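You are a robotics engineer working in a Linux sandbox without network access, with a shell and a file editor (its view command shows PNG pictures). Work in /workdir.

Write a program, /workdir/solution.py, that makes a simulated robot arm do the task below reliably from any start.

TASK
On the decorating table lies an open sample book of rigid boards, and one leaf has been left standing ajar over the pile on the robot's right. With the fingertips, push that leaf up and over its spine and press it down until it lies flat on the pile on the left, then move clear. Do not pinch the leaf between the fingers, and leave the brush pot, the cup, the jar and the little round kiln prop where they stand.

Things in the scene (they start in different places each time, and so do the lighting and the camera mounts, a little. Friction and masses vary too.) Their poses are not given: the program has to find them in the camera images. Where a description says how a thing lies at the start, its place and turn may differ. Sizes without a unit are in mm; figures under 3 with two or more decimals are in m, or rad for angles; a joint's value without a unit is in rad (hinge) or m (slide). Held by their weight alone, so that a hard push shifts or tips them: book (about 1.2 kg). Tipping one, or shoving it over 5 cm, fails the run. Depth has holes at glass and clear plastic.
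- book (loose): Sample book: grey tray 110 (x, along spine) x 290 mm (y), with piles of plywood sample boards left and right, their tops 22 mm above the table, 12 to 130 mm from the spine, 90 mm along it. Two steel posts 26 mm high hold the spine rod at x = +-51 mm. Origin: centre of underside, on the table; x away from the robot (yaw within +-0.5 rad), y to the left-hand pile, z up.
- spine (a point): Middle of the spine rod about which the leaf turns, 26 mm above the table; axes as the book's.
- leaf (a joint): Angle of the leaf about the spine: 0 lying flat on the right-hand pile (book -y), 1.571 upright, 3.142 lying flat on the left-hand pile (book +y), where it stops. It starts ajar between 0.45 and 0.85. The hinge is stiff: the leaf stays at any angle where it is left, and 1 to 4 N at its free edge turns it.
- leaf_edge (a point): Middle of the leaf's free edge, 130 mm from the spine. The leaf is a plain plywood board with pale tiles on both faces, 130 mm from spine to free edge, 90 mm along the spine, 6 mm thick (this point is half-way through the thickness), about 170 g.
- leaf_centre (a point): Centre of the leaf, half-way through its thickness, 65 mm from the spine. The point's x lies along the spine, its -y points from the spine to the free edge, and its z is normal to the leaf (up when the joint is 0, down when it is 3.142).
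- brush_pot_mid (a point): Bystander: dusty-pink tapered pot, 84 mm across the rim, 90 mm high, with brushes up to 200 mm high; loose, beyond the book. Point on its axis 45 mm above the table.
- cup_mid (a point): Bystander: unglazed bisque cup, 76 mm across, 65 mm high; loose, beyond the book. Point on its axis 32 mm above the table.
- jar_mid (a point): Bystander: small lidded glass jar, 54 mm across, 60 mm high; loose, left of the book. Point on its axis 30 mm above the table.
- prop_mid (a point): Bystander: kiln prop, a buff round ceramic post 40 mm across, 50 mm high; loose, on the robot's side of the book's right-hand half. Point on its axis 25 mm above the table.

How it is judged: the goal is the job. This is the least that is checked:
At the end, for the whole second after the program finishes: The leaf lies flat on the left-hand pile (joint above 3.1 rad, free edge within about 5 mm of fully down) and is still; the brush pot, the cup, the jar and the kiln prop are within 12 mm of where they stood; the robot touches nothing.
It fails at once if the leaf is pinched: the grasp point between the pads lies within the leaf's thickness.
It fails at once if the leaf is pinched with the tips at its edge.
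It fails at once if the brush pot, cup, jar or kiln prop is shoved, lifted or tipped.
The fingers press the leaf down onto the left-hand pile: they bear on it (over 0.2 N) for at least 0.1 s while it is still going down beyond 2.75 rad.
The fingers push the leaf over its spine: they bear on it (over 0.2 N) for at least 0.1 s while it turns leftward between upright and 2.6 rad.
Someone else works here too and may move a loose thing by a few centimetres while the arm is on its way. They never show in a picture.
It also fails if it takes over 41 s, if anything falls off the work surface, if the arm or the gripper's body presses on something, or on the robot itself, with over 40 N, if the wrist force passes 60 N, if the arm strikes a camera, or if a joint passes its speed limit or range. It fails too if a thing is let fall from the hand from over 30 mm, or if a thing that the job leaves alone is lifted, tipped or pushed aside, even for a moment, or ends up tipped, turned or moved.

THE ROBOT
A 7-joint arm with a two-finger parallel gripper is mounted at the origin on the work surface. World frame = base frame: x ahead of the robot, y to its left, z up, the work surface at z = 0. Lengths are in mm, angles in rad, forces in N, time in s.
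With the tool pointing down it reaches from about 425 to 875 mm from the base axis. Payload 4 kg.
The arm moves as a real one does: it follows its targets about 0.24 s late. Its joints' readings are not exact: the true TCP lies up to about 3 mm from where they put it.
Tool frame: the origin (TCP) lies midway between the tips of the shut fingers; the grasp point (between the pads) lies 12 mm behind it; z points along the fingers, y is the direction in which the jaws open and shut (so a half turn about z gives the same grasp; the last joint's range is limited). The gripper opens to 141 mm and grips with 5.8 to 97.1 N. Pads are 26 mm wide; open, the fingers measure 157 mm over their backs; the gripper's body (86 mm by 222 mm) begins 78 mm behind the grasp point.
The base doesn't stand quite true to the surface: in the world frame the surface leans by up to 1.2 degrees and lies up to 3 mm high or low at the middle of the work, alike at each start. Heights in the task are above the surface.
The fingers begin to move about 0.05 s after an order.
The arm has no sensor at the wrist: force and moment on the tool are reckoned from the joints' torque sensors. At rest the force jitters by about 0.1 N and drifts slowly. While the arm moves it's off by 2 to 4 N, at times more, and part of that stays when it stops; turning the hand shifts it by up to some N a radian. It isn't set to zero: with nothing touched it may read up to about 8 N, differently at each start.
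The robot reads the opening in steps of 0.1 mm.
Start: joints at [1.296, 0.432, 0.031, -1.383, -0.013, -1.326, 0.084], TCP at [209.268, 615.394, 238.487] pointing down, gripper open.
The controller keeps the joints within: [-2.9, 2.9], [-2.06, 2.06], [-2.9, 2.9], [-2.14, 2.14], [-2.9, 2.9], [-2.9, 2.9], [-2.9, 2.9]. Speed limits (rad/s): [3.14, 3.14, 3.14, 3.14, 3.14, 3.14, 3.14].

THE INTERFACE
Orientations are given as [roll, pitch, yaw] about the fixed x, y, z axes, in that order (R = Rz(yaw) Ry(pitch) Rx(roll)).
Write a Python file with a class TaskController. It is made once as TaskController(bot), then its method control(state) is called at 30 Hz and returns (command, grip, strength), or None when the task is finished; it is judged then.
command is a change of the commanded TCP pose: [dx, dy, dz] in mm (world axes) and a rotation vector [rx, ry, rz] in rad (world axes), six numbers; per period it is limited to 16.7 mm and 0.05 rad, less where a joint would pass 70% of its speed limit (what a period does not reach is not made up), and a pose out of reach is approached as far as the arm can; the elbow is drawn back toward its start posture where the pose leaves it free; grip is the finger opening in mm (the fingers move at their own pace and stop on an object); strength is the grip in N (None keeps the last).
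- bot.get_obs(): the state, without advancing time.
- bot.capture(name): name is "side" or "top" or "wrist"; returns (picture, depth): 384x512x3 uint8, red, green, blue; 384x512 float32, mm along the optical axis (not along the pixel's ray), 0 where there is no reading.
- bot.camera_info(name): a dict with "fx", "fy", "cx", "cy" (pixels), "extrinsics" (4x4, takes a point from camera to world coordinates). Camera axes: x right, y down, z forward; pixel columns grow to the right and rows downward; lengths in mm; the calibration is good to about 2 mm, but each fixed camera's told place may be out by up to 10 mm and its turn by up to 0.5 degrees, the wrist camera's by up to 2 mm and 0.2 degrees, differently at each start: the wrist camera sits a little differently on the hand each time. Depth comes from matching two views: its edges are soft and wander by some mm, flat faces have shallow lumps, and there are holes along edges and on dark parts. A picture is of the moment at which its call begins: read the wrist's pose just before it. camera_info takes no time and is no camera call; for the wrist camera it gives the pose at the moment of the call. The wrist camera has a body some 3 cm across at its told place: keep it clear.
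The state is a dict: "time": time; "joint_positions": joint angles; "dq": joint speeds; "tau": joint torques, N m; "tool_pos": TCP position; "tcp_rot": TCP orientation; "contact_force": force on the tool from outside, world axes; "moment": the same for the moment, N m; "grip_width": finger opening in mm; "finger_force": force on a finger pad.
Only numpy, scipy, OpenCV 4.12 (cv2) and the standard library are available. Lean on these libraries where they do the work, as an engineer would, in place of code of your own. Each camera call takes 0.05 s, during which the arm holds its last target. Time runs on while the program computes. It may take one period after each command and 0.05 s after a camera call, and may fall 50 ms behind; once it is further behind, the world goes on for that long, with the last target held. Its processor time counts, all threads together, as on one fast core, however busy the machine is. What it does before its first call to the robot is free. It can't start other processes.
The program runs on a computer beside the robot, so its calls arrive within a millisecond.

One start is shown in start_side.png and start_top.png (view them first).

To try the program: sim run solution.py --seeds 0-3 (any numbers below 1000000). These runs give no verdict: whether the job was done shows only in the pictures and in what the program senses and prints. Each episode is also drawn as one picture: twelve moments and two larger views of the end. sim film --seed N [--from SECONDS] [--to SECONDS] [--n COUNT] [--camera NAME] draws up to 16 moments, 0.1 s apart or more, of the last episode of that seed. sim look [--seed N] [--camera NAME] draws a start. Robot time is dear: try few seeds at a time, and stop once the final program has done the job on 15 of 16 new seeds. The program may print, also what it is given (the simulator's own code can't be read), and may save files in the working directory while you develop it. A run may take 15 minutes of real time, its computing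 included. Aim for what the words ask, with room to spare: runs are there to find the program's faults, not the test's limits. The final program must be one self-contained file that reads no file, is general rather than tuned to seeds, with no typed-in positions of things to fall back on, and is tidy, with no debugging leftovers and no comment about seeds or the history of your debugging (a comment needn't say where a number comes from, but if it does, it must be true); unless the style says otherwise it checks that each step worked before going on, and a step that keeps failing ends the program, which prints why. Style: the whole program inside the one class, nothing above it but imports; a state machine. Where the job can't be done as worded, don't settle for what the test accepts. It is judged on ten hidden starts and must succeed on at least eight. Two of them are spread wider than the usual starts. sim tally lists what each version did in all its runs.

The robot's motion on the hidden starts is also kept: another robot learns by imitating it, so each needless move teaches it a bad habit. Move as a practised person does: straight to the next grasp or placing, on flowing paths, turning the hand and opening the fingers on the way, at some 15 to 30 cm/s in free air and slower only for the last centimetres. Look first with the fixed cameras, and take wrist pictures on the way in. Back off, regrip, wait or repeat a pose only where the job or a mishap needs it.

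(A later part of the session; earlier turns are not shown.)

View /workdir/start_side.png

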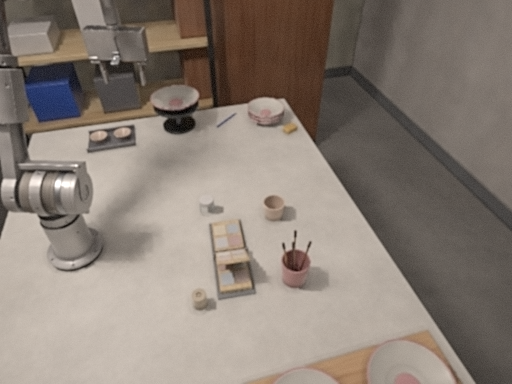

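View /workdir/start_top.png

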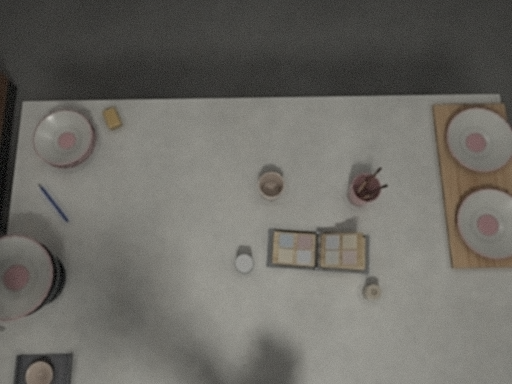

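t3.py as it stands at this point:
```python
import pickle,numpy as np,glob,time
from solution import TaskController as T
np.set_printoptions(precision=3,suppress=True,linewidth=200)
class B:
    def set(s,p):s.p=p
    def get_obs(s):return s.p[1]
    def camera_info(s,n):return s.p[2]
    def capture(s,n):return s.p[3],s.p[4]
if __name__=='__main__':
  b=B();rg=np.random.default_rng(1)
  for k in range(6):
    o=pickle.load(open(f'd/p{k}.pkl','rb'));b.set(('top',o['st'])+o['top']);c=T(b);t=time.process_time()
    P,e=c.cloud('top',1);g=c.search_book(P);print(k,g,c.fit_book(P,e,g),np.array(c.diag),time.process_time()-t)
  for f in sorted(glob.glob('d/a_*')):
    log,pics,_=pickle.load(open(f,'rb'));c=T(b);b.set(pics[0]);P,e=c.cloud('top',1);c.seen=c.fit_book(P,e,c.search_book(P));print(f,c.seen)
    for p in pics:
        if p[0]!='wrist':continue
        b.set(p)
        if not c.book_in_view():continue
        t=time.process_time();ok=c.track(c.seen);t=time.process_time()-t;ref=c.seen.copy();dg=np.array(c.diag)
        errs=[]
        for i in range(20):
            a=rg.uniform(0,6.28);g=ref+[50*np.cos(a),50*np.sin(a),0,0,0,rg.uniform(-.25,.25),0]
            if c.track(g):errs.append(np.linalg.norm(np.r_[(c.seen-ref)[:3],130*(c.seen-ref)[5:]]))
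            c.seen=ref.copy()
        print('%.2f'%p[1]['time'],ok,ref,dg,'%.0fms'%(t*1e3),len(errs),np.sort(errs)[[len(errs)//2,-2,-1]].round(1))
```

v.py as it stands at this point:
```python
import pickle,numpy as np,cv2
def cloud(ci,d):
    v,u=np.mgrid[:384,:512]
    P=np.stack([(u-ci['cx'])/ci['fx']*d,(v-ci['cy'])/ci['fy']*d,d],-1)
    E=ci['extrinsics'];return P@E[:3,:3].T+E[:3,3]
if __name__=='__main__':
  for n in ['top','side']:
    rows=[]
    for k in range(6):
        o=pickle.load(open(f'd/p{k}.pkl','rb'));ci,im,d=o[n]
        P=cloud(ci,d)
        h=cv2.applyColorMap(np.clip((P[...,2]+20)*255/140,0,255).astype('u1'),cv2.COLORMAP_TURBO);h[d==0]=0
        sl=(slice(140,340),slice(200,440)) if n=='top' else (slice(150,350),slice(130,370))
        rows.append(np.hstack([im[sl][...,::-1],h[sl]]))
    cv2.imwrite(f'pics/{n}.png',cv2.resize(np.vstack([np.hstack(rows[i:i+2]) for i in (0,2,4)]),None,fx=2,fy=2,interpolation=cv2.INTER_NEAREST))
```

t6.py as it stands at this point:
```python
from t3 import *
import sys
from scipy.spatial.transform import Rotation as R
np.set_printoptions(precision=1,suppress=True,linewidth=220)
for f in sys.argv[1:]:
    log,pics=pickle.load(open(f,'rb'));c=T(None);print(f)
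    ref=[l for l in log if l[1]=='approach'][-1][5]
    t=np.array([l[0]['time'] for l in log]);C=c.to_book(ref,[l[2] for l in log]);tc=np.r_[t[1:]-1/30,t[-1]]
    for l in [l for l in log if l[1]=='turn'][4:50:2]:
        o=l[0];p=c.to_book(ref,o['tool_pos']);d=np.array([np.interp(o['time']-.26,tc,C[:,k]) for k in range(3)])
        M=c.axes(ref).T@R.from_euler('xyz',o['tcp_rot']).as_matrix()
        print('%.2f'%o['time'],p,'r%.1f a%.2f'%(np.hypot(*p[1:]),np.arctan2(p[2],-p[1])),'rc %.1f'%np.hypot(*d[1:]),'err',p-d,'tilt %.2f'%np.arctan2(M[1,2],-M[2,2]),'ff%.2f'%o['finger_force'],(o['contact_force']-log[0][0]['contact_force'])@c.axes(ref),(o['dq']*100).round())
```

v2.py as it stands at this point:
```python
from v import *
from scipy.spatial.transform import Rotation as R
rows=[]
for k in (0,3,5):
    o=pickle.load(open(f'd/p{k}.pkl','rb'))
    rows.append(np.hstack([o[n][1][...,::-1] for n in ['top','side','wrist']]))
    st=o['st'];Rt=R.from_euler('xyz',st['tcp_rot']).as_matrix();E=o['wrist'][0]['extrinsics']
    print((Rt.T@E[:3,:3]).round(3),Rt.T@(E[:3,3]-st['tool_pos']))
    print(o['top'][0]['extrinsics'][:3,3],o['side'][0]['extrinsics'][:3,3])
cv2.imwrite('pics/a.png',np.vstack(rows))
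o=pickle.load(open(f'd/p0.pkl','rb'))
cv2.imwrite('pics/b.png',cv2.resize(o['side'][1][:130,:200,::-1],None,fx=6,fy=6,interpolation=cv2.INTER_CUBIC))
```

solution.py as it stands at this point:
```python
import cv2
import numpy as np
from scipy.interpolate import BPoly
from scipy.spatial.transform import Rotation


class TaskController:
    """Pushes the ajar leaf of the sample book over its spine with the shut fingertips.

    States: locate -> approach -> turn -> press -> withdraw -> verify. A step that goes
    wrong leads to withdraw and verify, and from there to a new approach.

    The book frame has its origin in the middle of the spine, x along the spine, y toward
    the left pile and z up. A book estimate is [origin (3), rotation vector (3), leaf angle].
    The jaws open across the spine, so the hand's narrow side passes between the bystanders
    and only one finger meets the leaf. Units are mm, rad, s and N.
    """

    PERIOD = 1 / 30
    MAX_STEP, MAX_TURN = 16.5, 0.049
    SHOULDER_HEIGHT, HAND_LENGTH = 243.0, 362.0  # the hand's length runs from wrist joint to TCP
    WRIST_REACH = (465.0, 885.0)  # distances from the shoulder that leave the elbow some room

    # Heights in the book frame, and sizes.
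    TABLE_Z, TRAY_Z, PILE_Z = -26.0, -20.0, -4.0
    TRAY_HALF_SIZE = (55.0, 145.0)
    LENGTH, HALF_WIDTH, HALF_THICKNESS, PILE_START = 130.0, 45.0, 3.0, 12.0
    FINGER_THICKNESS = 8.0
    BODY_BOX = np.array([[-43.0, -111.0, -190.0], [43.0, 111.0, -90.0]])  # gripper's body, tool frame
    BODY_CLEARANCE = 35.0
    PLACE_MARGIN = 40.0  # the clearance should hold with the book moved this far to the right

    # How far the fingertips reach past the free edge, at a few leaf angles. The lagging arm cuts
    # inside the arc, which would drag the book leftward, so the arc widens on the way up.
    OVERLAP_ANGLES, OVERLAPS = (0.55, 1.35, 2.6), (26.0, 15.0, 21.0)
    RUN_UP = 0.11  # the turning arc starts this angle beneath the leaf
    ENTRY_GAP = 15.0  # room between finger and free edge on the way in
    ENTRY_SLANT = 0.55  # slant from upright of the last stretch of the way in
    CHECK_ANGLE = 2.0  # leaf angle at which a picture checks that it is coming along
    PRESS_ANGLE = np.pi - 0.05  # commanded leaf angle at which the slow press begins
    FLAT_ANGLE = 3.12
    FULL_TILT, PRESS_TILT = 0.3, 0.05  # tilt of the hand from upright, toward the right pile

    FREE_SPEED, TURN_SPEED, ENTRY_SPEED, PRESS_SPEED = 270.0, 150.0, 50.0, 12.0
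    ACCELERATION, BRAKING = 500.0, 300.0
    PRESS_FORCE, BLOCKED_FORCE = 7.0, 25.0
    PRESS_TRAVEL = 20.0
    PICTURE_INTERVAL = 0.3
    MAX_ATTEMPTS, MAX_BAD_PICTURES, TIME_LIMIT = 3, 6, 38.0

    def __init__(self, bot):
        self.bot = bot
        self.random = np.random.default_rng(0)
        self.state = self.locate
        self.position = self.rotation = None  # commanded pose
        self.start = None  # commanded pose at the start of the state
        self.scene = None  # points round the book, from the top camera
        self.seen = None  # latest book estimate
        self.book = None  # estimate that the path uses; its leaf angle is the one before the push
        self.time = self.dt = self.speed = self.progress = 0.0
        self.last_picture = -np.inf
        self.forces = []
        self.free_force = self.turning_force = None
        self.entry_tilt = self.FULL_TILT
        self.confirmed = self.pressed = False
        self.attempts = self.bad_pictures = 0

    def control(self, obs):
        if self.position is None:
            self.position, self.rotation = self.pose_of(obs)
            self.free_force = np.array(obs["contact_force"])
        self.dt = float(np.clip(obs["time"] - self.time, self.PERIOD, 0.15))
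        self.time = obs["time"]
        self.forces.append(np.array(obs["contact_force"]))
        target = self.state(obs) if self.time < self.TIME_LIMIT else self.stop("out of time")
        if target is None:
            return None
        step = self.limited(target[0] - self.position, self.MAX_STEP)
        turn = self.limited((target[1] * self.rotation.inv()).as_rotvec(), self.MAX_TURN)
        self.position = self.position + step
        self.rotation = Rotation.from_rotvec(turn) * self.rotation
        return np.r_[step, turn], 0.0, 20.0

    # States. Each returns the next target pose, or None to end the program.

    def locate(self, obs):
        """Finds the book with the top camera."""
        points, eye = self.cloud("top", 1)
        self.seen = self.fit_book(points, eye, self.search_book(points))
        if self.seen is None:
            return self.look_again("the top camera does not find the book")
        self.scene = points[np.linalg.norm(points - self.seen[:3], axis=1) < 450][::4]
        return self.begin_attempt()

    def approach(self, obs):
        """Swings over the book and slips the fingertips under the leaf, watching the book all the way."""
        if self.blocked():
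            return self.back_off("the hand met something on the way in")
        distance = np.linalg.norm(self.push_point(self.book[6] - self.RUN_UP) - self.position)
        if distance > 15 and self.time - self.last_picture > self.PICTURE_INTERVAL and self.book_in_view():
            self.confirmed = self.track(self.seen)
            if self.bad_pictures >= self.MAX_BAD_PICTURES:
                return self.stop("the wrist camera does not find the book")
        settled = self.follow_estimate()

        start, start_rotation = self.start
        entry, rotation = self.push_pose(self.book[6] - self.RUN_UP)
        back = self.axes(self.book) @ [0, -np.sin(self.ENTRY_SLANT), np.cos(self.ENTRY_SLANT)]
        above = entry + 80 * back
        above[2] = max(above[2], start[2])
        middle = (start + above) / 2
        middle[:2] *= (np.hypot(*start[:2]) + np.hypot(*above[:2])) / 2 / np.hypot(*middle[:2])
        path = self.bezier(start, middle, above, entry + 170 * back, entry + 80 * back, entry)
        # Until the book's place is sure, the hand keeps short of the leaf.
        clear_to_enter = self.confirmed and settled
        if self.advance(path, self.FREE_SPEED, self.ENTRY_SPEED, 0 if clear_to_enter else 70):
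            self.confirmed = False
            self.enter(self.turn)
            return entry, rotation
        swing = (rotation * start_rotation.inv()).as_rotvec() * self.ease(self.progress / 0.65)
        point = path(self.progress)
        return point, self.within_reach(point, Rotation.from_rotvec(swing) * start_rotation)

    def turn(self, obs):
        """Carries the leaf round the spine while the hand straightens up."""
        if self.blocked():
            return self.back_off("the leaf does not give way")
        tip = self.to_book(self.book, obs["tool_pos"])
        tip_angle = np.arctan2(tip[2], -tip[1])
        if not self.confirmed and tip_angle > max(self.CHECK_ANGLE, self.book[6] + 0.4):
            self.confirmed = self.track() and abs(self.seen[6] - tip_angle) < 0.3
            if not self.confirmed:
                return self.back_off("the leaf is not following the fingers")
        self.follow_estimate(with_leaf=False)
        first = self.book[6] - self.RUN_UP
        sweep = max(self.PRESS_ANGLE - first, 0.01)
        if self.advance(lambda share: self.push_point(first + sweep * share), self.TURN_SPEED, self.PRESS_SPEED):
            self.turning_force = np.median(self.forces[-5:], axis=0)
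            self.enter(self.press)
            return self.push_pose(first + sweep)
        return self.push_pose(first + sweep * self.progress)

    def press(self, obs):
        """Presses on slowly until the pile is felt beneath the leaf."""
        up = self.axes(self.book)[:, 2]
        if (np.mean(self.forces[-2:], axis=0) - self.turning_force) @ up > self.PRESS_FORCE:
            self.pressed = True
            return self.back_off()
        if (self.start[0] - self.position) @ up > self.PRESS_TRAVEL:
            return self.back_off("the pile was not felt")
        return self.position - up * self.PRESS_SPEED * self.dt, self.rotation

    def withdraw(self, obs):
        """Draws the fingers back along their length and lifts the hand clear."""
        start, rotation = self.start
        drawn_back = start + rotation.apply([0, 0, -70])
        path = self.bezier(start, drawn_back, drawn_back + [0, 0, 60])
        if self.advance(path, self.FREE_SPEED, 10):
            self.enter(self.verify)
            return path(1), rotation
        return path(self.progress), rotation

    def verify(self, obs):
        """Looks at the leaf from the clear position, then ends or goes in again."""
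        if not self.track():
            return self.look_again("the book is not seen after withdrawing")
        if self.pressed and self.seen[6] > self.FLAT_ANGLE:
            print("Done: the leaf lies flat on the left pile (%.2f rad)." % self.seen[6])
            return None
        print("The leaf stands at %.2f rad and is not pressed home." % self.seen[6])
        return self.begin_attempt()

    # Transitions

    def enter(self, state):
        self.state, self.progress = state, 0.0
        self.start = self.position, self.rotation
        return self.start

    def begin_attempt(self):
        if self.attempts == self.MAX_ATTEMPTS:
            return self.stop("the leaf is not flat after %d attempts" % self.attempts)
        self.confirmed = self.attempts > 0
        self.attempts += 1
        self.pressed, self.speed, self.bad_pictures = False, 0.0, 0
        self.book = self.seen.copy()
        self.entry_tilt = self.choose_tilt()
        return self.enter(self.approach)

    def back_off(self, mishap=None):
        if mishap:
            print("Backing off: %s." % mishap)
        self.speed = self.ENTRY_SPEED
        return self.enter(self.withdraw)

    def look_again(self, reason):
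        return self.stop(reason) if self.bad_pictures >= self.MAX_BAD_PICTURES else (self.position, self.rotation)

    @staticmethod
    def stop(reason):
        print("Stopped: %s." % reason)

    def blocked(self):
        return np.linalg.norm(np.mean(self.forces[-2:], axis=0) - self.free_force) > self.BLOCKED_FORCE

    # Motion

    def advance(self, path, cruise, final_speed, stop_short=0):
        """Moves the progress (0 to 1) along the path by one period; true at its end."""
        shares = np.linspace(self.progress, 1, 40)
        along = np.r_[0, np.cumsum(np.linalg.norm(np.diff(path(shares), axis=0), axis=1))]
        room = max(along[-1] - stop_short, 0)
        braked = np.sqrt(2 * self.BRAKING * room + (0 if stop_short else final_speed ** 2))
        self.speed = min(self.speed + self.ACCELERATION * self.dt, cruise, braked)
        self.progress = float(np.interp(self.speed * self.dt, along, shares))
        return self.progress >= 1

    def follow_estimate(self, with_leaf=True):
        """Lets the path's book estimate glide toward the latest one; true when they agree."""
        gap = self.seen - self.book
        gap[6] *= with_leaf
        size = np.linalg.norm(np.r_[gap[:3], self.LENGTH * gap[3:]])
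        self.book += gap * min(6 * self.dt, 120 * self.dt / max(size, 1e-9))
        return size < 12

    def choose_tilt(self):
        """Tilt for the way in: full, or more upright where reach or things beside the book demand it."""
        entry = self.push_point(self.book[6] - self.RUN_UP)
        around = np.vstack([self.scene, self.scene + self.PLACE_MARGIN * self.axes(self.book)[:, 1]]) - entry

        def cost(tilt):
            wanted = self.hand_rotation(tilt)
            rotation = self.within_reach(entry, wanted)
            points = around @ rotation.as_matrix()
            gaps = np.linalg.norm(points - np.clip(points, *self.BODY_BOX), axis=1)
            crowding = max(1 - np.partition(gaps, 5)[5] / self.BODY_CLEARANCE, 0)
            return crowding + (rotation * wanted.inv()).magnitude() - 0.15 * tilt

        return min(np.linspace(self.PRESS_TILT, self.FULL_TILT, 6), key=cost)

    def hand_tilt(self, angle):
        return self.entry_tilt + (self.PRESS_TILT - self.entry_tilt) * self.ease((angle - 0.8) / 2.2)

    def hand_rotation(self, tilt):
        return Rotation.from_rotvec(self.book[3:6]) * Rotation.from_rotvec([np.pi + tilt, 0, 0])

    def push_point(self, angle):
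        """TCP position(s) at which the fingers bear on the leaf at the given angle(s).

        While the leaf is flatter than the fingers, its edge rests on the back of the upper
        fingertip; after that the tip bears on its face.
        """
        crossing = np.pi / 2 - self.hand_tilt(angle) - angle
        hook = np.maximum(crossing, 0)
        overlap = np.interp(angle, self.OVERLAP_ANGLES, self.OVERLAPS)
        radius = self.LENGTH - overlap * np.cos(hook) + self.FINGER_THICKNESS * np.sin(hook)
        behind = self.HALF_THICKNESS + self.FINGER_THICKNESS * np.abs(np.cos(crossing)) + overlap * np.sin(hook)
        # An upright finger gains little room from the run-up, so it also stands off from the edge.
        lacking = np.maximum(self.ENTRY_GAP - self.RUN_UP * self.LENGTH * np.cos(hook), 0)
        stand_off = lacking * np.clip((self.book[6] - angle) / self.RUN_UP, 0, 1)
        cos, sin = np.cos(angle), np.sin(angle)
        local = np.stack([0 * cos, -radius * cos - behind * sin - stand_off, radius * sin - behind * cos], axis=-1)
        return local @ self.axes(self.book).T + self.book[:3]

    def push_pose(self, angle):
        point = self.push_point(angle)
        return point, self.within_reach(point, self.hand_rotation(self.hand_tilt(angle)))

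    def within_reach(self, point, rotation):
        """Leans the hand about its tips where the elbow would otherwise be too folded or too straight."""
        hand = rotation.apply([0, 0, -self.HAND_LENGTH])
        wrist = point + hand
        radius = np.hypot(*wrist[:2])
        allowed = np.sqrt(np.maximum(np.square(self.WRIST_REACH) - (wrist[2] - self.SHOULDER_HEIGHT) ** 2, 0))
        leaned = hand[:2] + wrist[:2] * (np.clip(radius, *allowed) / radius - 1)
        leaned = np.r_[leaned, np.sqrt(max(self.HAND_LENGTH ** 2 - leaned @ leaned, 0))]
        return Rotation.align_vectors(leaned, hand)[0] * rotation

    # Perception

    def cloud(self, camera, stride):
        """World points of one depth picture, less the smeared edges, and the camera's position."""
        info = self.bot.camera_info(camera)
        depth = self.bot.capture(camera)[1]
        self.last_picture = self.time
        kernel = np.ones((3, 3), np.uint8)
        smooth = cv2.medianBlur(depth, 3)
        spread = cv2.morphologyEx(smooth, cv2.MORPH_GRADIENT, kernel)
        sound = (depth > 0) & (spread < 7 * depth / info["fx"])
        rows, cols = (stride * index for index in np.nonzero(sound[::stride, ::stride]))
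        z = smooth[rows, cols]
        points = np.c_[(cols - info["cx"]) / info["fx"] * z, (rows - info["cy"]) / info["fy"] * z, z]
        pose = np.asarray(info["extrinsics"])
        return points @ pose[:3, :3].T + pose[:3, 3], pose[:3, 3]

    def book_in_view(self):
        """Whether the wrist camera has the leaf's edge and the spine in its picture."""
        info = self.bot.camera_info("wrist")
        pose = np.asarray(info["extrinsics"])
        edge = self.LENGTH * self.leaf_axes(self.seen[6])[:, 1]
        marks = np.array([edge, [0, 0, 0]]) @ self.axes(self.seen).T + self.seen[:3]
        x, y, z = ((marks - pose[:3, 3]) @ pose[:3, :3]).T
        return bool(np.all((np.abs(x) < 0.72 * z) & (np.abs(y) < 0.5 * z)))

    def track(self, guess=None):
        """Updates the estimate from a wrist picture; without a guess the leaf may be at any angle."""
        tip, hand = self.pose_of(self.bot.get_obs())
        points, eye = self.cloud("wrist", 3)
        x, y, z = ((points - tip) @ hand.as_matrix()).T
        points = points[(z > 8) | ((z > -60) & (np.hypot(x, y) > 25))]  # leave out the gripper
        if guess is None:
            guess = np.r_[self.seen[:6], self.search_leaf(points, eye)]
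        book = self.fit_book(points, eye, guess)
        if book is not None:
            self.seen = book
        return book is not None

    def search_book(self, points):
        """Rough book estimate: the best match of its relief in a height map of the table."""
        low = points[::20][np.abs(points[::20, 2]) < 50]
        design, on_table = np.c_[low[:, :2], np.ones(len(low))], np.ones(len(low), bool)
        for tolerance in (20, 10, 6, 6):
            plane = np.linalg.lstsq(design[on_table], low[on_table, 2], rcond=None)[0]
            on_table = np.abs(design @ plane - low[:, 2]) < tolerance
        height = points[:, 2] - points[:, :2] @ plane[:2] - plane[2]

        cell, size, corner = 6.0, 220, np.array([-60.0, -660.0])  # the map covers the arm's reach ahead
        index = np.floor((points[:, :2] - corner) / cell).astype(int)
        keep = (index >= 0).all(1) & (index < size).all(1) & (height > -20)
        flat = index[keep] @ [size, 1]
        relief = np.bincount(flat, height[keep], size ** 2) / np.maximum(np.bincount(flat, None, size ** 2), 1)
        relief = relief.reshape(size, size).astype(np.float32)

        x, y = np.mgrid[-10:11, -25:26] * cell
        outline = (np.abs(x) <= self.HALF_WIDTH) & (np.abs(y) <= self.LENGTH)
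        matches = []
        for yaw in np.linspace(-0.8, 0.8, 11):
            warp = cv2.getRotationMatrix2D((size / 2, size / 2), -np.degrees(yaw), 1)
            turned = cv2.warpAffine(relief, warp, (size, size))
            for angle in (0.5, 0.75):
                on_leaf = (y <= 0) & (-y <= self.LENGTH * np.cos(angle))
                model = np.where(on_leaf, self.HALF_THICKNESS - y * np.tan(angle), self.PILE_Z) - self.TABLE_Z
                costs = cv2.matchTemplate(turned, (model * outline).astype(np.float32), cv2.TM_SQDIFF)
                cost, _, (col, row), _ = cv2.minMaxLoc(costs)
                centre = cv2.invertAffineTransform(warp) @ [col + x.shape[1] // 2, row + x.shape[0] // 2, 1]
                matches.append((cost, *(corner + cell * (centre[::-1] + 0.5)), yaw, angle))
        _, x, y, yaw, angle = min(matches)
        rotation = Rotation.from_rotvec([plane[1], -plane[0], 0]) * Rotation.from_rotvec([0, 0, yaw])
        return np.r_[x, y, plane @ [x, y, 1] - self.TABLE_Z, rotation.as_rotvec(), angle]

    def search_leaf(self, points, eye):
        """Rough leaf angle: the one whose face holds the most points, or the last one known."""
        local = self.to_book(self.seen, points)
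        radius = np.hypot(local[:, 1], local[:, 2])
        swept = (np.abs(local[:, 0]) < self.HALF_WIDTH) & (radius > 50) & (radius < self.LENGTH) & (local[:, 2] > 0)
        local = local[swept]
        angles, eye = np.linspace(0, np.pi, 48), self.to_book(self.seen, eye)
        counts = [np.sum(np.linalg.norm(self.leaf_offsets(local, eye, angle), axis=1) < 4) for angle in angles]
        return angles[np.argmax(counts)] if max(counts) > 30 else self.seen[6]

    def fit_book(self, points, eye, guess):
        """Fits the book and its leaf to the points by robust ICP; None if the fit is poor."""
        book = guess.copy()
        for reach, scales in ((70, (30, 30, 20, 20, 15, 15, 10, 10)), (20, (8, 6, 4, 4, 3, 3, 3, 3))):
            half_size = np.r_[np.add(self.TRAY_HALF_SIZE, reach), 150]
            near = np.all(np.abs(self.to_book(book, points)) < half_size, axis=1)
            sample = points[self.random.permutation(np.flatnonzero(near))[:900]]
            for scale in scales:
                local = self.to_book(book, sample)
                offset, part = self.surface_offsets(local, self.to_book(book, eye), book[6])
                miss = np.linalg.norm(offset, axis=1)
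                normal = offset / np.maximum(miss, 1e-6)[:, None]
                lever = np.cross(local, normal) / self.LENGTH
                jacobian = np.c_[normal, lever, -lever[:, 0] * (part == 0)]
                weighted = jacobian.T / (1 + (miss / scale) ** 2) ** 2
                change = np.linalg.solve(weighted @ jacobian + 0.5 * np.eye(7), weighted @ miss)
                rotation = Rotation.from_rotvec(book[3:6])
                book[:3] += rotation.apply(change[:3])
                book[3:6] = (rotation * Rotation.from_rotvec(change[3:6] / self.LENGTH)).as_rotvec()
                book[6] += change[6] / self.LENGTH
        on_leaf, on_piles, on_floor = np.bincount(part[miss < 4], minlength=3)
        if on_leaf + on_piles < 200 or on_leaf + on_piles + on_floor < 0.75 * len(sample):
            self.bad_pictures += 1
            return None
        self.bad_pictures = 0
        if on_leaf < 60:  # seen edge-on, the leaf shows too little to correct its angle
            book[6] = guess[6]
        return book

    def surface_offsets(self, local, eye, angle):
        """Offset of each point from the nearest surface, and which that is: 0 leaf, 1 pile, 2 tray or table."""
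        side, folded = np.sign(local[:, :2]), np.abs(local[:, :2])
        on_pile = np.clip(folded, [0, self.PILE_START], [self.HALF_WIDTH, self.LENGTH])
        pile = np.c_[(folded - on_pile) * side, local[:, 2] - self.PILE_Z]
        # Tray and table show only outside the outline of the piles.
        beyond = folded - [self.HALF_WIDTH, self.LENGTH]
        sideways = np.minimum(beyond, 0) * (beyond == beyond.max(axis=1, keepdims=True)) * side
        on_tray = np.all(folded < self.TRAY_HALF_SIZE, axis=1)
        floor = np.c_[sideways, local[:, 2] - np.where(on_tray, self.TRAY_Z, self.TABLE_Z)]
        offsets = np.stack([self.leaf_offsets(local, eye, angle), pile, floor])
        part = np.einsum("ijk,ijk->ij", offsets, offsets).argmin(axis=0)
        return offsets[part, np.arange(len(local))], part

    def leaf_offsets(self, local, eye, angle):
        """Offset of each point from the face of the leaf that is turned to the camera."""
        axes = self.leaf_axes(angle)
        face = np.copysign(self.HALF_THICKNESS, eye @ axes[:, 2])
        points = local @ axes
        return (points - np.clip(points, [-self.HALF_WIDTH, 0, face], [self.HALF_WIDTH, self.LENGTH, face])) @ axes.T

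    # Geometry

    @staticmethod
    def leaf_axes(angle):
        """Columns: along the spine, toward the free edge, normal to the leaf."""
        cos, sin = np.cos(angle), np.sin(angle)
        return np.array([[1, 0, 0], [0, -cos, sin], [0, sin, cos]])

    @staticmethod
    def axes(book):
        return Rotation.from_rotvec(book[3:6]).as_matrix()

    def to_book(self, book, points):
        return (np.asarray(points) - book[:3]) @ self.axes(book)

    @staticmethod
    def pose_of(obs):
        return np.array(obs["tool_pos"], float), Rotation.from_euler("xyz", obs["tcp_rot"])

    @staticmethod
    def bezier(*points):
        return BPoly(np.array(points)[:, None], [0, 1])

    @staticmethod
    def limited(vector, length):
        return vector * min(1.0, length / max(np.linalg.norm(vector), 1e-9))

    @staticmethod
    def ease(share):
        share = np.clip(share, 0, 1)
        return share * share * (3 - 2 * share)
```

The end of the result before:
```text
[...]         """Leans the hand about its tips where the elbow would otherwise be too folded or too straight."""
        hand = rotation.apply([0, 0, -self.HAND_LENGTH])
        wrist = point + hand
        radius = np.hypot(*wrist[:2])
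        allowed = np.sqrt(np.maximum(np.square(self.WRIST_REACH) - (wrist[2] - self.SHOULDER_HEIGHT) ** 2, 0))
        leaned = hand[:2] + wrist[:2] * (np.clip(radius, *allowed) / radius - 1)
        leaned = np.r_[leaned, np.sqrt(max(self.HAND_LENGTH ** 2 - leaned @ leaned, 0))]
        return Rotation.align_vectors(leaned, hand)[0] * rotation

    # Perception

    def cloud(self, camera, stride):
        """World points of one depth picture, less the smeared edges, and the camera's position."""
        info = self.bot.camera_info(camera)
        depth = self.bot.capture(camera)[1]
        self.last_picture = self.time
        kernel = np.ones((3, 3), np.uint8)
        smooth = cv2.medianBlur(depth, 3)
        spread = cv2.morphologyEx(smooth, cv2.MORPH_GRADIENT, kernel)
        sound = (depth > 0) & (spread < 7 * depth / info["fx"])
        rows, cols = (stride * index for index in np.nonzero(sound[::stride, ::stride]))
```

```bash
cd /workdir; python3 - <<'E'
s=open('solution.py').read()
def rep(a,b):
    global s
    assert s.count(a)==1,a
    s=s.replace(a,b)
rep("FULL_TILT, PRESS_TILT = 0.3, 0.05","FULL_TILT, PRESS_TILT = 0.3, 0.12")
rep("np.linspace(self.PRESS_TILT, self.FULL_TILT, 6)","np.linspace(0, self.FULL_TILT, 7)")
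rep("""        on_leaf, on_piles, on_floor = np.bincount(part[miss < 4], minlength=3)
""","""        tolerance = max(3.5, 0.005 * np.linalg.norm(eye - book[:3]))  # depth is rougher from afar
        on_leaf, on_piles, on_floor = np.bincount(part[miss < tolerance], minlength=3)
""")
open('solution.py','w').write(s)
open('sol_diag.py','w').write(s.replace("        if on_leaf + on_piles < 200","        self.diag=(on_leaf+on_piles,(on_leaf+on_piles+on_floor)/max(len(sample),1),on_leaf)\n        if on_leaf + on_piles < 200"))
E
cat > t7.py <<'E'
from t3 import B,np,pickle,glob
from sol_diag import TaskController as T
b=B();rg=np.random.default_rng(2);top=[];wr=[];out=[]
for f in glob.glob('d/[c-f]_*'):
    log,pics=pickle.load(open(f,'rb'));c=T(b);b.set(pics[0]);P,e=c.cloud('top',1);c.seen=c.fit_book(P,e,c.search_book(P));top.append(c.diag)
    for p in pics[1:]:
        b.set(p);c.track(c.seen if p[5]=='approach' else None);wr.append(c.diag)
        if p[5]!='approach':continue
        ref=c.seen.copy()
        for D in(60,100):
            a=rg.uniform(0,6.28);ok=c.track(ref+[D*np.cos(a),D*np.sin(a),0,0,0,rg.uniform(-.3,.3),0])
            out.append((D,ok,np.linalg.norm((c.seen-ref)[:3]),c.diag[1],abs(c.seen-ref)[6]));c.seen=ref.copy()
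print('top min',np.min(top,0),'wrist min',np.min(wr,0));o=np.array(out)
for D in(60,100):
    m=o[o[:,0]==D];print(D,len(m),'rejected',(m[:,1]==0).sum(),'accepted wrong',m[(m[:,1]==1)&(m[:,2]>6)][:,2:].round(2).tolist())
E
OMP_NUM_THREADS=1 python3 t7.py; OMP_NUM_THREADS=1 python3 reach.py | awk '{print $0}' | cut -c1-110 | sort -t'j' -k2 | awk 'NR<=3||NR>30'
```

```text
top min [396.      0.902 139.   ] wrist min [298.      0.924   3.   ]
60 97 rejected 1 accepted wrong [[6.32, 0.91, 0.0]]
100 97 rejected 46 accepted wrong [[33.3, 0.79, 0.0], [7.22, 0.89, 0.0], [8.08, 0.87, 0.04], [12.27, 0.8, 0.05], [35.39, 0.79, 0.0], [7.16, 0.93, 0.0], [8.14, 0.9, 0.0]]
x 700 y  320 yaw 0.55 lean1  err  0.0 j4 -1.39..-0.78 speed0.15 lowbody 92 camx  83 t6.3 tilt0.30
x 700 y  320 yaw 0.00 lean1  err  0.0 j4 -1.44..-1.06 speed0.15 lowbody 92 camx  83 t6.1 tilt0.30
x 740 y   50 yaw 0.55 lean1  err  0.0 j4 -1.45..-0.75 speed0.22 lowbody 99 camx   0 t7.0 tilt0.25
x 401 y  117 yaw 0.55 lean1  err  0.0 j4 -2.07..-1.38 speed0.20 lowbody 92 camx 101 t6.2 tilt0.30
x 400 y    0 yaw 0.55 lean1  err  0.0 j4 -2.07..-1.38 speed0.21 lowbody 92 camx 116 t6.6 tilt0.30
x 370 y  100 yaw 0.55 lean1  err  0.0 j4 -2.08..-1.38 speed0.21 lowbody 92 camx 118 t6.2 tilt0.30
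```

```bash
cd /workdir; sed -i 's/< 0.75 \* len(sample)/< 0.8 * len(sample)/' solution.py; sim run solution.py --seeds 2000-2015 | grep -v printed; sim tally | tail -3
```

```text
seed 2000: ran (9.43 s, 0.08 s of it while the program computed)
  peaks (forces smoothed over 0.04 s; joint_speed as a share of its limit): {'wrist_N': 18.27, 'joint_speed': 0.21}
    Done: the leaf lies flat on the left pile (3.14 rad).
seed 2001: ran (9.72 s, 0.06 s of it while the program computed)
  peaks (forces smoothed over 0.04 s; joint_speed as a share of its limit): {'wrist_N': 18.65, 'joint_speed': 0.2}
    Done: the leaf lies flat on the left pile (3.14 rad).
seed 2002: ran (9.22 s)
  peaks (forces smoothed over 0.04 s; joint_speed as a share of its limit): {'wrist_N': 18.69, 'joint_speed': 0.19}
    Done: the leaf lies flat on the left pile (3.14 rad).
seed 2003: ran (8.17 s, 0.07 s of it while the program computed)
  peaks (forces smoothed over 0.04 s; joint_speed as a share of its limit): {'wrist_N': 21.64, 'joint_speed': 0.22}
    Done: the leaf lies flat on the left pile (3.13 rad).
seed 2004: ran (9.93 s)
  peaks (forces smoothed over 0.04 s; joint_speed as a share of its limit): {'wrist_N': 17.29, 'joint_speed': 0.2}
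    Done: the leaf lies flat on the left pile (3.14 rad).
seed 2005: ran (10.3 s)
  peaks (forces smoothed over 0.04 s; joint_speed as a share of its limit): {'wrist_N': 15.59, 'joint_speed': 0.18}
    Done: the leaf lies flat on the left pile (3.14 rad).
seed 2006: ran (10.07 s, 0.09 s of it while the program computed)
  peaks (forces smoothed over 0.04 s; joint_speed as a share of its limit): {'wrist_N': 15.69, 'joint_speed': 0.17}
    Done: the leaf lies flat on the left pile (3.14 rad).
seed 2007: ran (10.03 s)
  peaks (forces smoothed over 0.04 s; joint_speed as a share of its limit): {'wrist_N': 16.96, 'joint_speed': 0.19}
    Done: the leaf lies flat on the left pile (3.14 rad).
seed 2008: ran (9.25 s)
  peaks (forces smoothed over 0.04 s; joint_speed as a share of its limit): {'wrist_N': 19.81, 'joint_speed': 0.2}
    Done: the leaf lies flat on the left pile (3.14 rad).
seed 2009: ran (9.35 s)
  peaks (forces smoothed over 0.04 s; joint_speed as a share of its limit): {'wrist_N': 14.7, 'joint_speed': 0.22}
    Done: the leaf lies flat on the left pile (3.14 rad).
seed 2010: ran (9.01 s, 0.06 s of it while the program computed)
  peaks (forces smoothed over 0.04 s; joint_speed as a share of its limit): {'wrist_N': 18.34, 'joint_speed': 0.24}
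    Done: the leaf lies flat on the left pile (3.14 rad).
seed 2011: ran (9.83 s, 0.08 s of it while the program computed)
  peaks (forces smoothed over 0.04 s; joint_speed as a share of its limit): {'wrist_N': 19.98, 'joint_speed': 0.22}
    Done: the leaf lies flat on the left pile (3.14 rad).
seed 2012: ran (9.77 s, 0.06 s of it while the program computed)
  peaks (forces smoothed over 0.04 s; joint_speed as a share of its limit): {'wrist_N': 17.66, 'joint_speed': 0.23}
    Done: the leaf lies flat on the left pile (3.14 rad).
seed 2013: ran (9.72 s)
  peaks (forces smoothed over 0.04 s; joint_speed as a share of its limit): {'wrist_N': 21.89, 'joint_speed': 0.22}
    Done: the leaf lies flat on the left pile (3.14 rad).
seed 2014: ran (8.98 s)
  peaks (forces smoothed over 0.04 s; joint_speed as a share of its limit): {'wrist_N': 16.86, 'joint_speed': 0.18}
    Done: the leaf lies flat on the left pile (3.13 rad).
seed 2015: ran (10.02 s, 0.05 s of it while the program computed)
  peaks (forces smoothed over 0.04 s; joint_speed as a share of its limit): {'wrist_N': 18.74, 'joint_speed': 0.2}
    Done: the leaf lies flat on the left pile (3.14 rad).
seed 2000 drawn, picture: /workdir/pics/film_59_2000.png
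seed 2001 drawn, picture: /workdir/pics/film_59_2001.png
seed 2002 drawn, picture: /workdir/pics/film_59_2002.png
seed 2003 drawn, picture: /workdir/pics/film_59_2003.png
seed 2004 drawn, picture: /workdir/pics/film_59_2004.png
seed 2005 drawn, picture: /workdir/pics/film_59_2005.png
seed 2006 drawn, picture: /workdir/pics/film_59_2006.png
seed 2007 drawn, picture: /workdir/pics/film_59_2007.png
seed 2008 drawn, picture: /workdir/pics/film_59_2008.png
seed 2009 drawn, picture: /workdir/pics/film_59_2009.png
seed 2010 drawn, picture: /workdir/pics/film_59_2010.png
seed 2011 drawn, picture: /workdir/pics/film_59_2011.png
seed 2012 drawn, picture: /workdir/pics/film_59_2012.png
seed 2013 drawn, picture: /workdir/pics/film_59_2013.png
seed 2014 drawn, picture: /workdir/pics/film_59_2014.png
seed 2015 drawn, picture: /workdir/pics/film_59_2015.png
16 run
version 12, dev.py: 1 runs, on seeds 12; peak wrist force 3 N, highest fall 0 mm, largest shift of a thing to be left alone 0 mm
version 13, dev.py: 1 runs, on seeds 12; peak wrist force 13 N, highest fall 0 mm, largest shift of a thing to be left alone 0 mm
version 14, solution.py as it stands: 16 runs, on seeds 2000-2015; peak wrist force 22 N, highest fall 0 mm, largest shift of a thing to be left alone 1 mm
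```

```bash
cd /workdir; python3 - <<'E'
import cv2,numpy as np
t=[];u=[]
for s in range(2000,2016):
    a=cv2.imread(f'pics/film_59_{s}.png');w=cv2.resize(a[675:1000,:600],None,fx=.8,fy=.8);cv2.putText(w,str(s),(5,40),0,.7,(0,255,255),2);t.append(w)
    f0=a[:225,:300].astype(int);f1=a[:225,900:].astype(int);f2=a[450:675,900:].astype(int)
    d=cv2.resize(np.dstack([f0.mean(2),f2.mean(2),f2.mean(2)]).astype('u1')[50:,80:260],None,fx=2.6,fy=2.0,interpolation=cv2.INTER_CUBIC);cv2.putText(d,str(s),(5,40),0,.7,(0,255,255),2);u.append(d)
cv2.imwrite('pics/a.png',np.vstack([np.hstack(t[i:i+4]) for i in range(0,16,4)]))
cv2.imwrite('pics/b.png',np.vstack([np.hstack(u[i:i+4]) for i in range(0,16,4)]))
E
```

View /workdir/pics/a.png

View /workdir/pics/b.png

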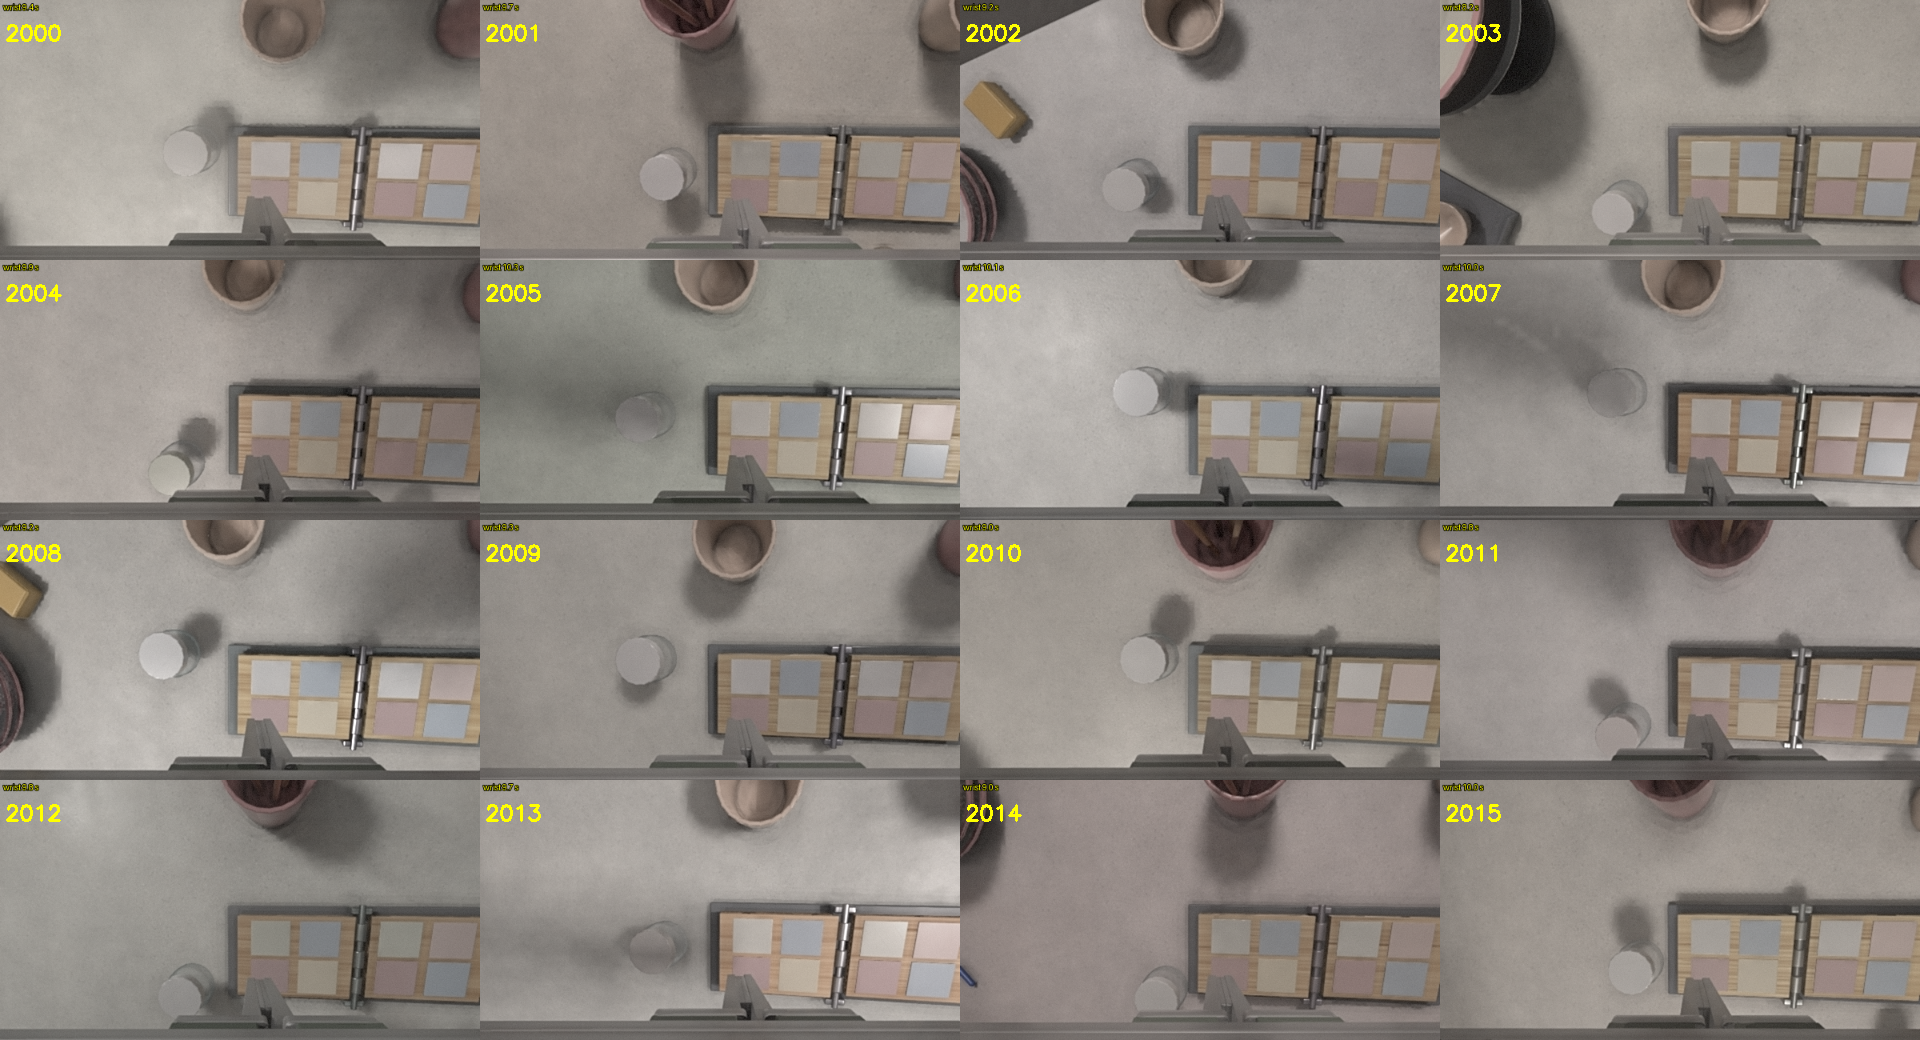

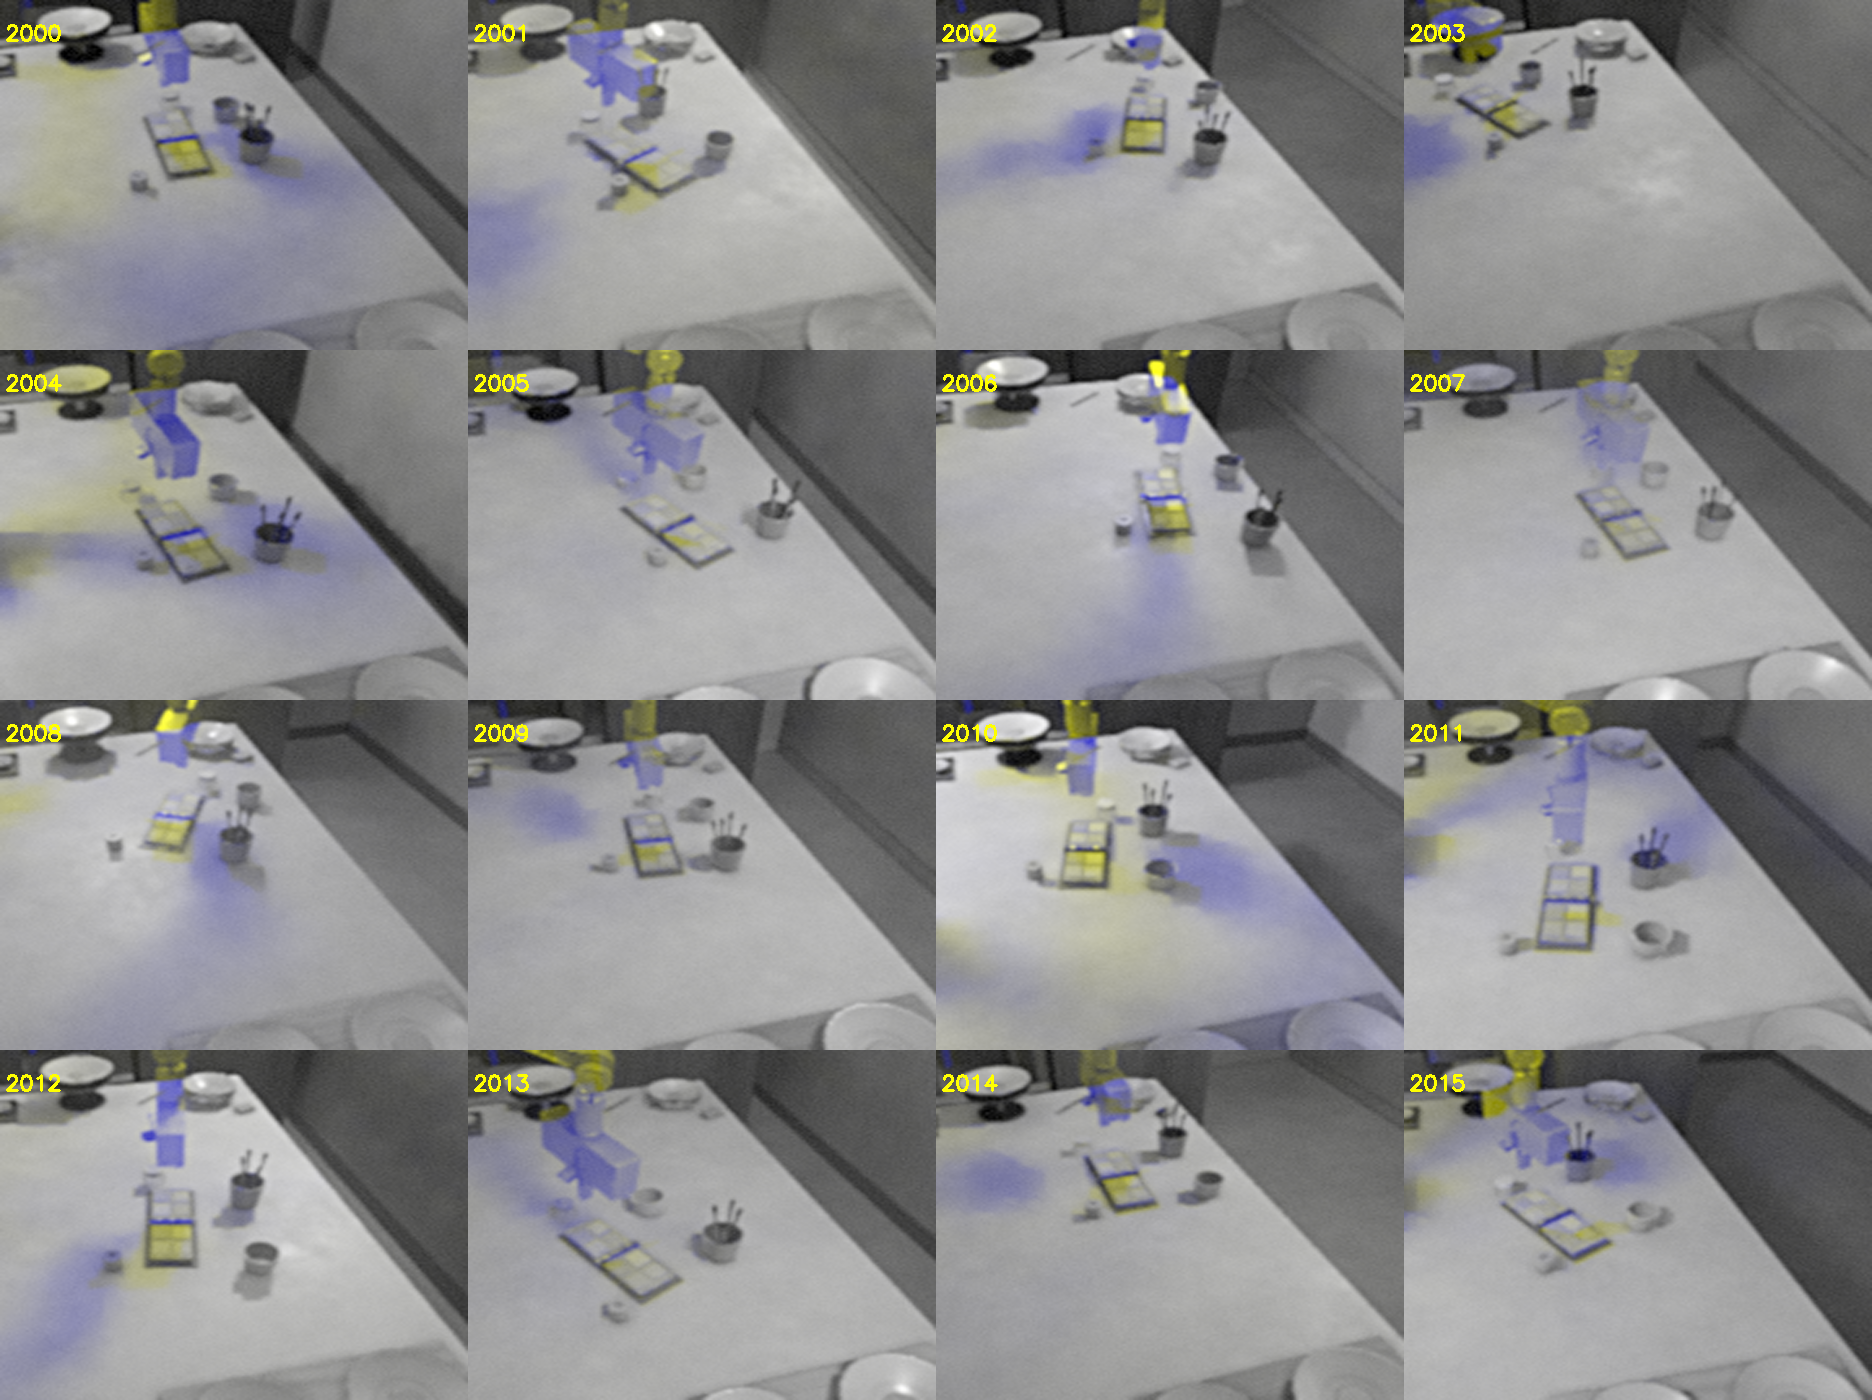

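```bash
cd /workdir; mk(){ (cat solution.py; sed "s/TAG/$1/" harness.txt; cat) > dev.py; sim run dev.py --seeds $2 | grep -v -e '^1 run' -e printed -e drawn; }
cat > watch.txt <<'E'
_L = TaskController
class TaskController(_L):
    def turn(s, obs):
        if s.time - s.last_picture > 0.28: s.last_picture = s.time; s.bot.capture('wrist')
        return super().turn(obs)
E
mk h1 2014 < watch.txt
cat > t8.py <<'E'
from t3 import *
from v import cloud
import sys
np.set_printoptions(precision=1)
for f in sys.argv[1:]:
    log,pics=pickle.load(open(f,'rb'));b=B();c=T(b);ref=[l for l in log if l[1]=='approach'][-1][5];c.seen=ref.copy();print(f,ref[5:].round(2).tolist())
    for p in pics[1:]:
        b.set(p);ok=c.track(c.seen if p[5]=='approach' else None)
        q=c.to_book(ref,cloud(p[2],p[4])[p[4]>0]);q=q[(abs(q[:,0])<90)&(q[:,1]>148)&(q[:,1]<260)&(q[:,2]>30)&(q[:,2]<40)]
        j=np.percentile(q[:,:2],[4,96],axis=0).mean(0) if len(q)>50 else None
        print('%.2f'%p[1]['time'],p[5],ok,c.to_book(ref,c.seen[:3]),'leaf %.2f'%c.seen[6],'jar',j,len(q))
E
python3 t8.py d/h1_*; python3 t6.py d/h1_* | cut -c1-112; sim tally | tail -2
```

```text
seed 2014: ran (9.02 s)
  peaks (forces smoothed over 0.04 s; joint_speed as a share of its limit): {'wrist_N': 19.42, 'joint_speed': 0.18}
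    Done: the leaf lies flat on the left pile (3.14 rad).
    saved h1_625_129 tilt 0.30
d/h1_625_129.pkl [0.02, 0.77]
2.48 approach True [ 2.5 -1.4 -0. ] leaf 0.76 jar [-46.7 178.3] 1207
2.80 approach True [-0.2 -0.6 -0.1] leaf 0.76 jar [-45.7 177.9] 1089
3.12 approach True [-1.  -0.1 -0.2] leaf 0.77 jar [-45.5 177.8] 917
3.43 approach True [ 1.3  0.2 -0. ] leaf 0.76 jar [-45.  178.4] 812
3.85 turn True [0.5 1.1 0.1] leaf 0.76 jar [-45.4 171.2] 804
4.13 turn True [1.3 0.7 0.1] leaf 0.77 jar [-45.3 170.3] 802
4.42 turn True [-0.2  2.3  0.1] leaf 0.94 jar [-44.9 178.1] 1231
4.70 turn True [-0.1 -0.5 -0. ] leaf 0.94 jar [-45.4 178.2] 1195
4.98 turn True [ 0.4  3.  -0. ] leaf 0.94 jar [-45.6 178. ] 1342
5.27 turn True [-1.2  6.5 -0.1] leaf 1.92 jar [-45.1 178.7] 1544
5.35 turn True [-1.2  6.6 -0. ] leaf 2.04 jar [-43.6 178.7] 1525
5.63 turn True [-1.1  6.2 -0. ] leaf 2.42 jar [-34.9 180.3] 1097
5.92 turn True [0.  6.  0.1] leaf 2.83 jar [-24.7 181.2] 154
7.67 verify True [-1.7  5.7  0.2] leaf 3.14 jar [-37.3 179.5] 1033
d/h1_625_129.pkl
4.03 [  -0.  -115.6   60.2] r130.4 a0.48 rc 121.9 err [-0.1 -5.9  7.1] tilt 0.30 ff0.00 [ 2.   1.2 -0.1] [ 2. -0
4.10 [  -0.1 -111.3   59.1] r126.0 a0.49 rc 119.7 err [-0.2 -3.3  7.4] tilt 0.30 ff0.00 [1.2 0.5 1. ] [ 6. -0.  
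4.22 [   0.  -100.5   63.1] r118.7 a0.56 rc 116.0 err [ 0.  -2.8  0.7] tilt 0.30 ff0.00 [1.8 1.4 1. ] [ 11. -13.
4.28 [ -0.  -94.9  67.9] r116.6 a0.62 rc 115.1 err [-0.  -3.5 -2.1] tilt 0.30 ff1.01 [ 2.7  0.8 -1.5] [  8. -12.
4.35 [ -0.8 -89.7  73.3] r115.8 a0.69 rc 114.6 err [-0.8 -5.1 -4. ] tilt 0.29 ff0.90 [ 2.2 -2.3 -1.5] [ 15. -16.
4.42 [ -1.5 -81.4  79.8] r114.0 a0.78 rc 114.4 err [-1.5 -0.3 -0.9] tilt 0.29 ff0.94 [ 2.8 -0.5 -0.9] [ 19. -16.
4.53 [ -2.2 -66.3  90.1] r111.9 a0.94 rc 114.2 err [-2.2 -2.9 -4.8] tilt 0.29 ff0.85 [ 2.5  0.3 -0.3] [ 18. -12.
4.60 [ -2.4 -59.4  94.9] r111.9 a1.01 rc 114.3 err [-2.4 -4.4 -5.4] tilt 0.28 ff0.88 [ 1.1 -1.4 -1.1] [ 21. -11.
4.67 [ -2.4 -51.1  99.6] r111.9 a1.10 rc 114.5 err [-2.4 -3.1 -4.4] tilt 0.28 ff0.90 [ 2.2 -1.3 -1.7] [ 26. -11.
4.78 [ -2.6 -33.4 106.1] r111.2 a1.27 rc 115.2 err [-2.6 -3.5 -5.2] tilt 0.26 ff0.94 [ 2.4 -0.1 -0.7] [ 26.  -7.
4.85 [ -3.1 -24.4 108.4] r111.1 a1.35 rc 114.8 err [-3.1 -4.3 -4.6] tilt 0.26 ff1.06 [ 2.7 -0.7 -1.1] [ 23.  -5.
4.92 [ -3.4 -16.7 109.5] r110.8 a1.42 rc 114.4 err [-3.4 -6.6 -4.4] tilt 0.25 ff1.10 [ 1.8 -2.4  1.2] [ 29.  -3.
4.98 [ -3.3  -6.2 110.1] r110.3 a1.51 rc 114.2 err [-3.3 -1.1 -4. ] tilt 0.24 ff1.07 [ 1.9 -1.3  2.1] [ 32.  -1.
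5.10 [ -3.2  12.3 109.4] r110.1 a1.68 rc 113.2 err [-3.2 -5.  -2.5] tilt 0.22 ff0.95 [ 2.2 -1.  -0.5] [ 27.   1.
5.17 [ -3.1  20.4 109. ] r110.9 a1.76 rc 112.8 err [-3.1 -6.6 -0.5] tilt 0.21 ff0.93 [ 2.  -1.3  0.2] [ 27.   0.
5.23 [ -3.   29.2 107.5] r111.4 a1.84 rc 112.4 err [-3.  -5.2  0.5] tilt 0.20 ff0.95 [ 1.9 -2.1  2.1] [ 30.   6.
5.35 [ -2.9  47.1 101. ] r111.5 a2.01 rc 111.6 err [-2.9 -5.1  2.4] tilt 0.18 ff0.85 [ 1.9 -0.6  1.9] [ 27.   9.
5.47 [-2.8 60.2 93.8] r111.5 a2.14 rc 110.8 err [-2.8 -6.3  5.2] tilt 0.17 ff0.78 [1.8 0.1 2.5] [ 17.   9.   2. 
5.53 [-1.8 66.4 88.7] r110.8 a2.21 rc 110.5 err [-1.8 -4.9  4.3] tilt 0.16 ff0.84 [ 1.9 -1.9  4.4] [ 25.  16.   
5.60 [-1.3 75.7 80.8] r110.7 a2.32 rc 110.7 err [-1.1 -0.8  0.8] tilt 0.15 ff0.76 [-0.1 -0.2  0.7] [ 26.  19.   
5.72 [-0.6 90.7 65.1] r111.7 a2.52 rc 113.3 err [ 0.6 -5.2  4.9] tilt 0.14 ff0.68 [ 2.6 -0.5  2.2] [18. 19.  4. 
5.78 [-1.  97.8 56.7] r113.0 a2.62 rc 113.9 err [ 0.3 -3.8  5. ] tilt 0.14 ff0.64 [1.6 0.3 1.8] [15. 16.  3. -4.
5.85 [ -1.  102.3  48. ] r113.0 a2.70 rc 114.4 err [ 0.4 -3.8  5.4] tilt 0.13 ff0.65 [2.6 0.4 3.7] [10. 18.  4. 
version 14, solution.py as it stands: 16 runs, on seeds 2000-2015; peak wrist force 22 N, highest fall 0 mm, largest shift of a thing to be left alone 1 mm
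version 15, dev.py: 1 runs, on seeds 2014; peak wrist force 19 N, highest fall 0 mm, largest shift of a thing to be left alone 0 mm
```

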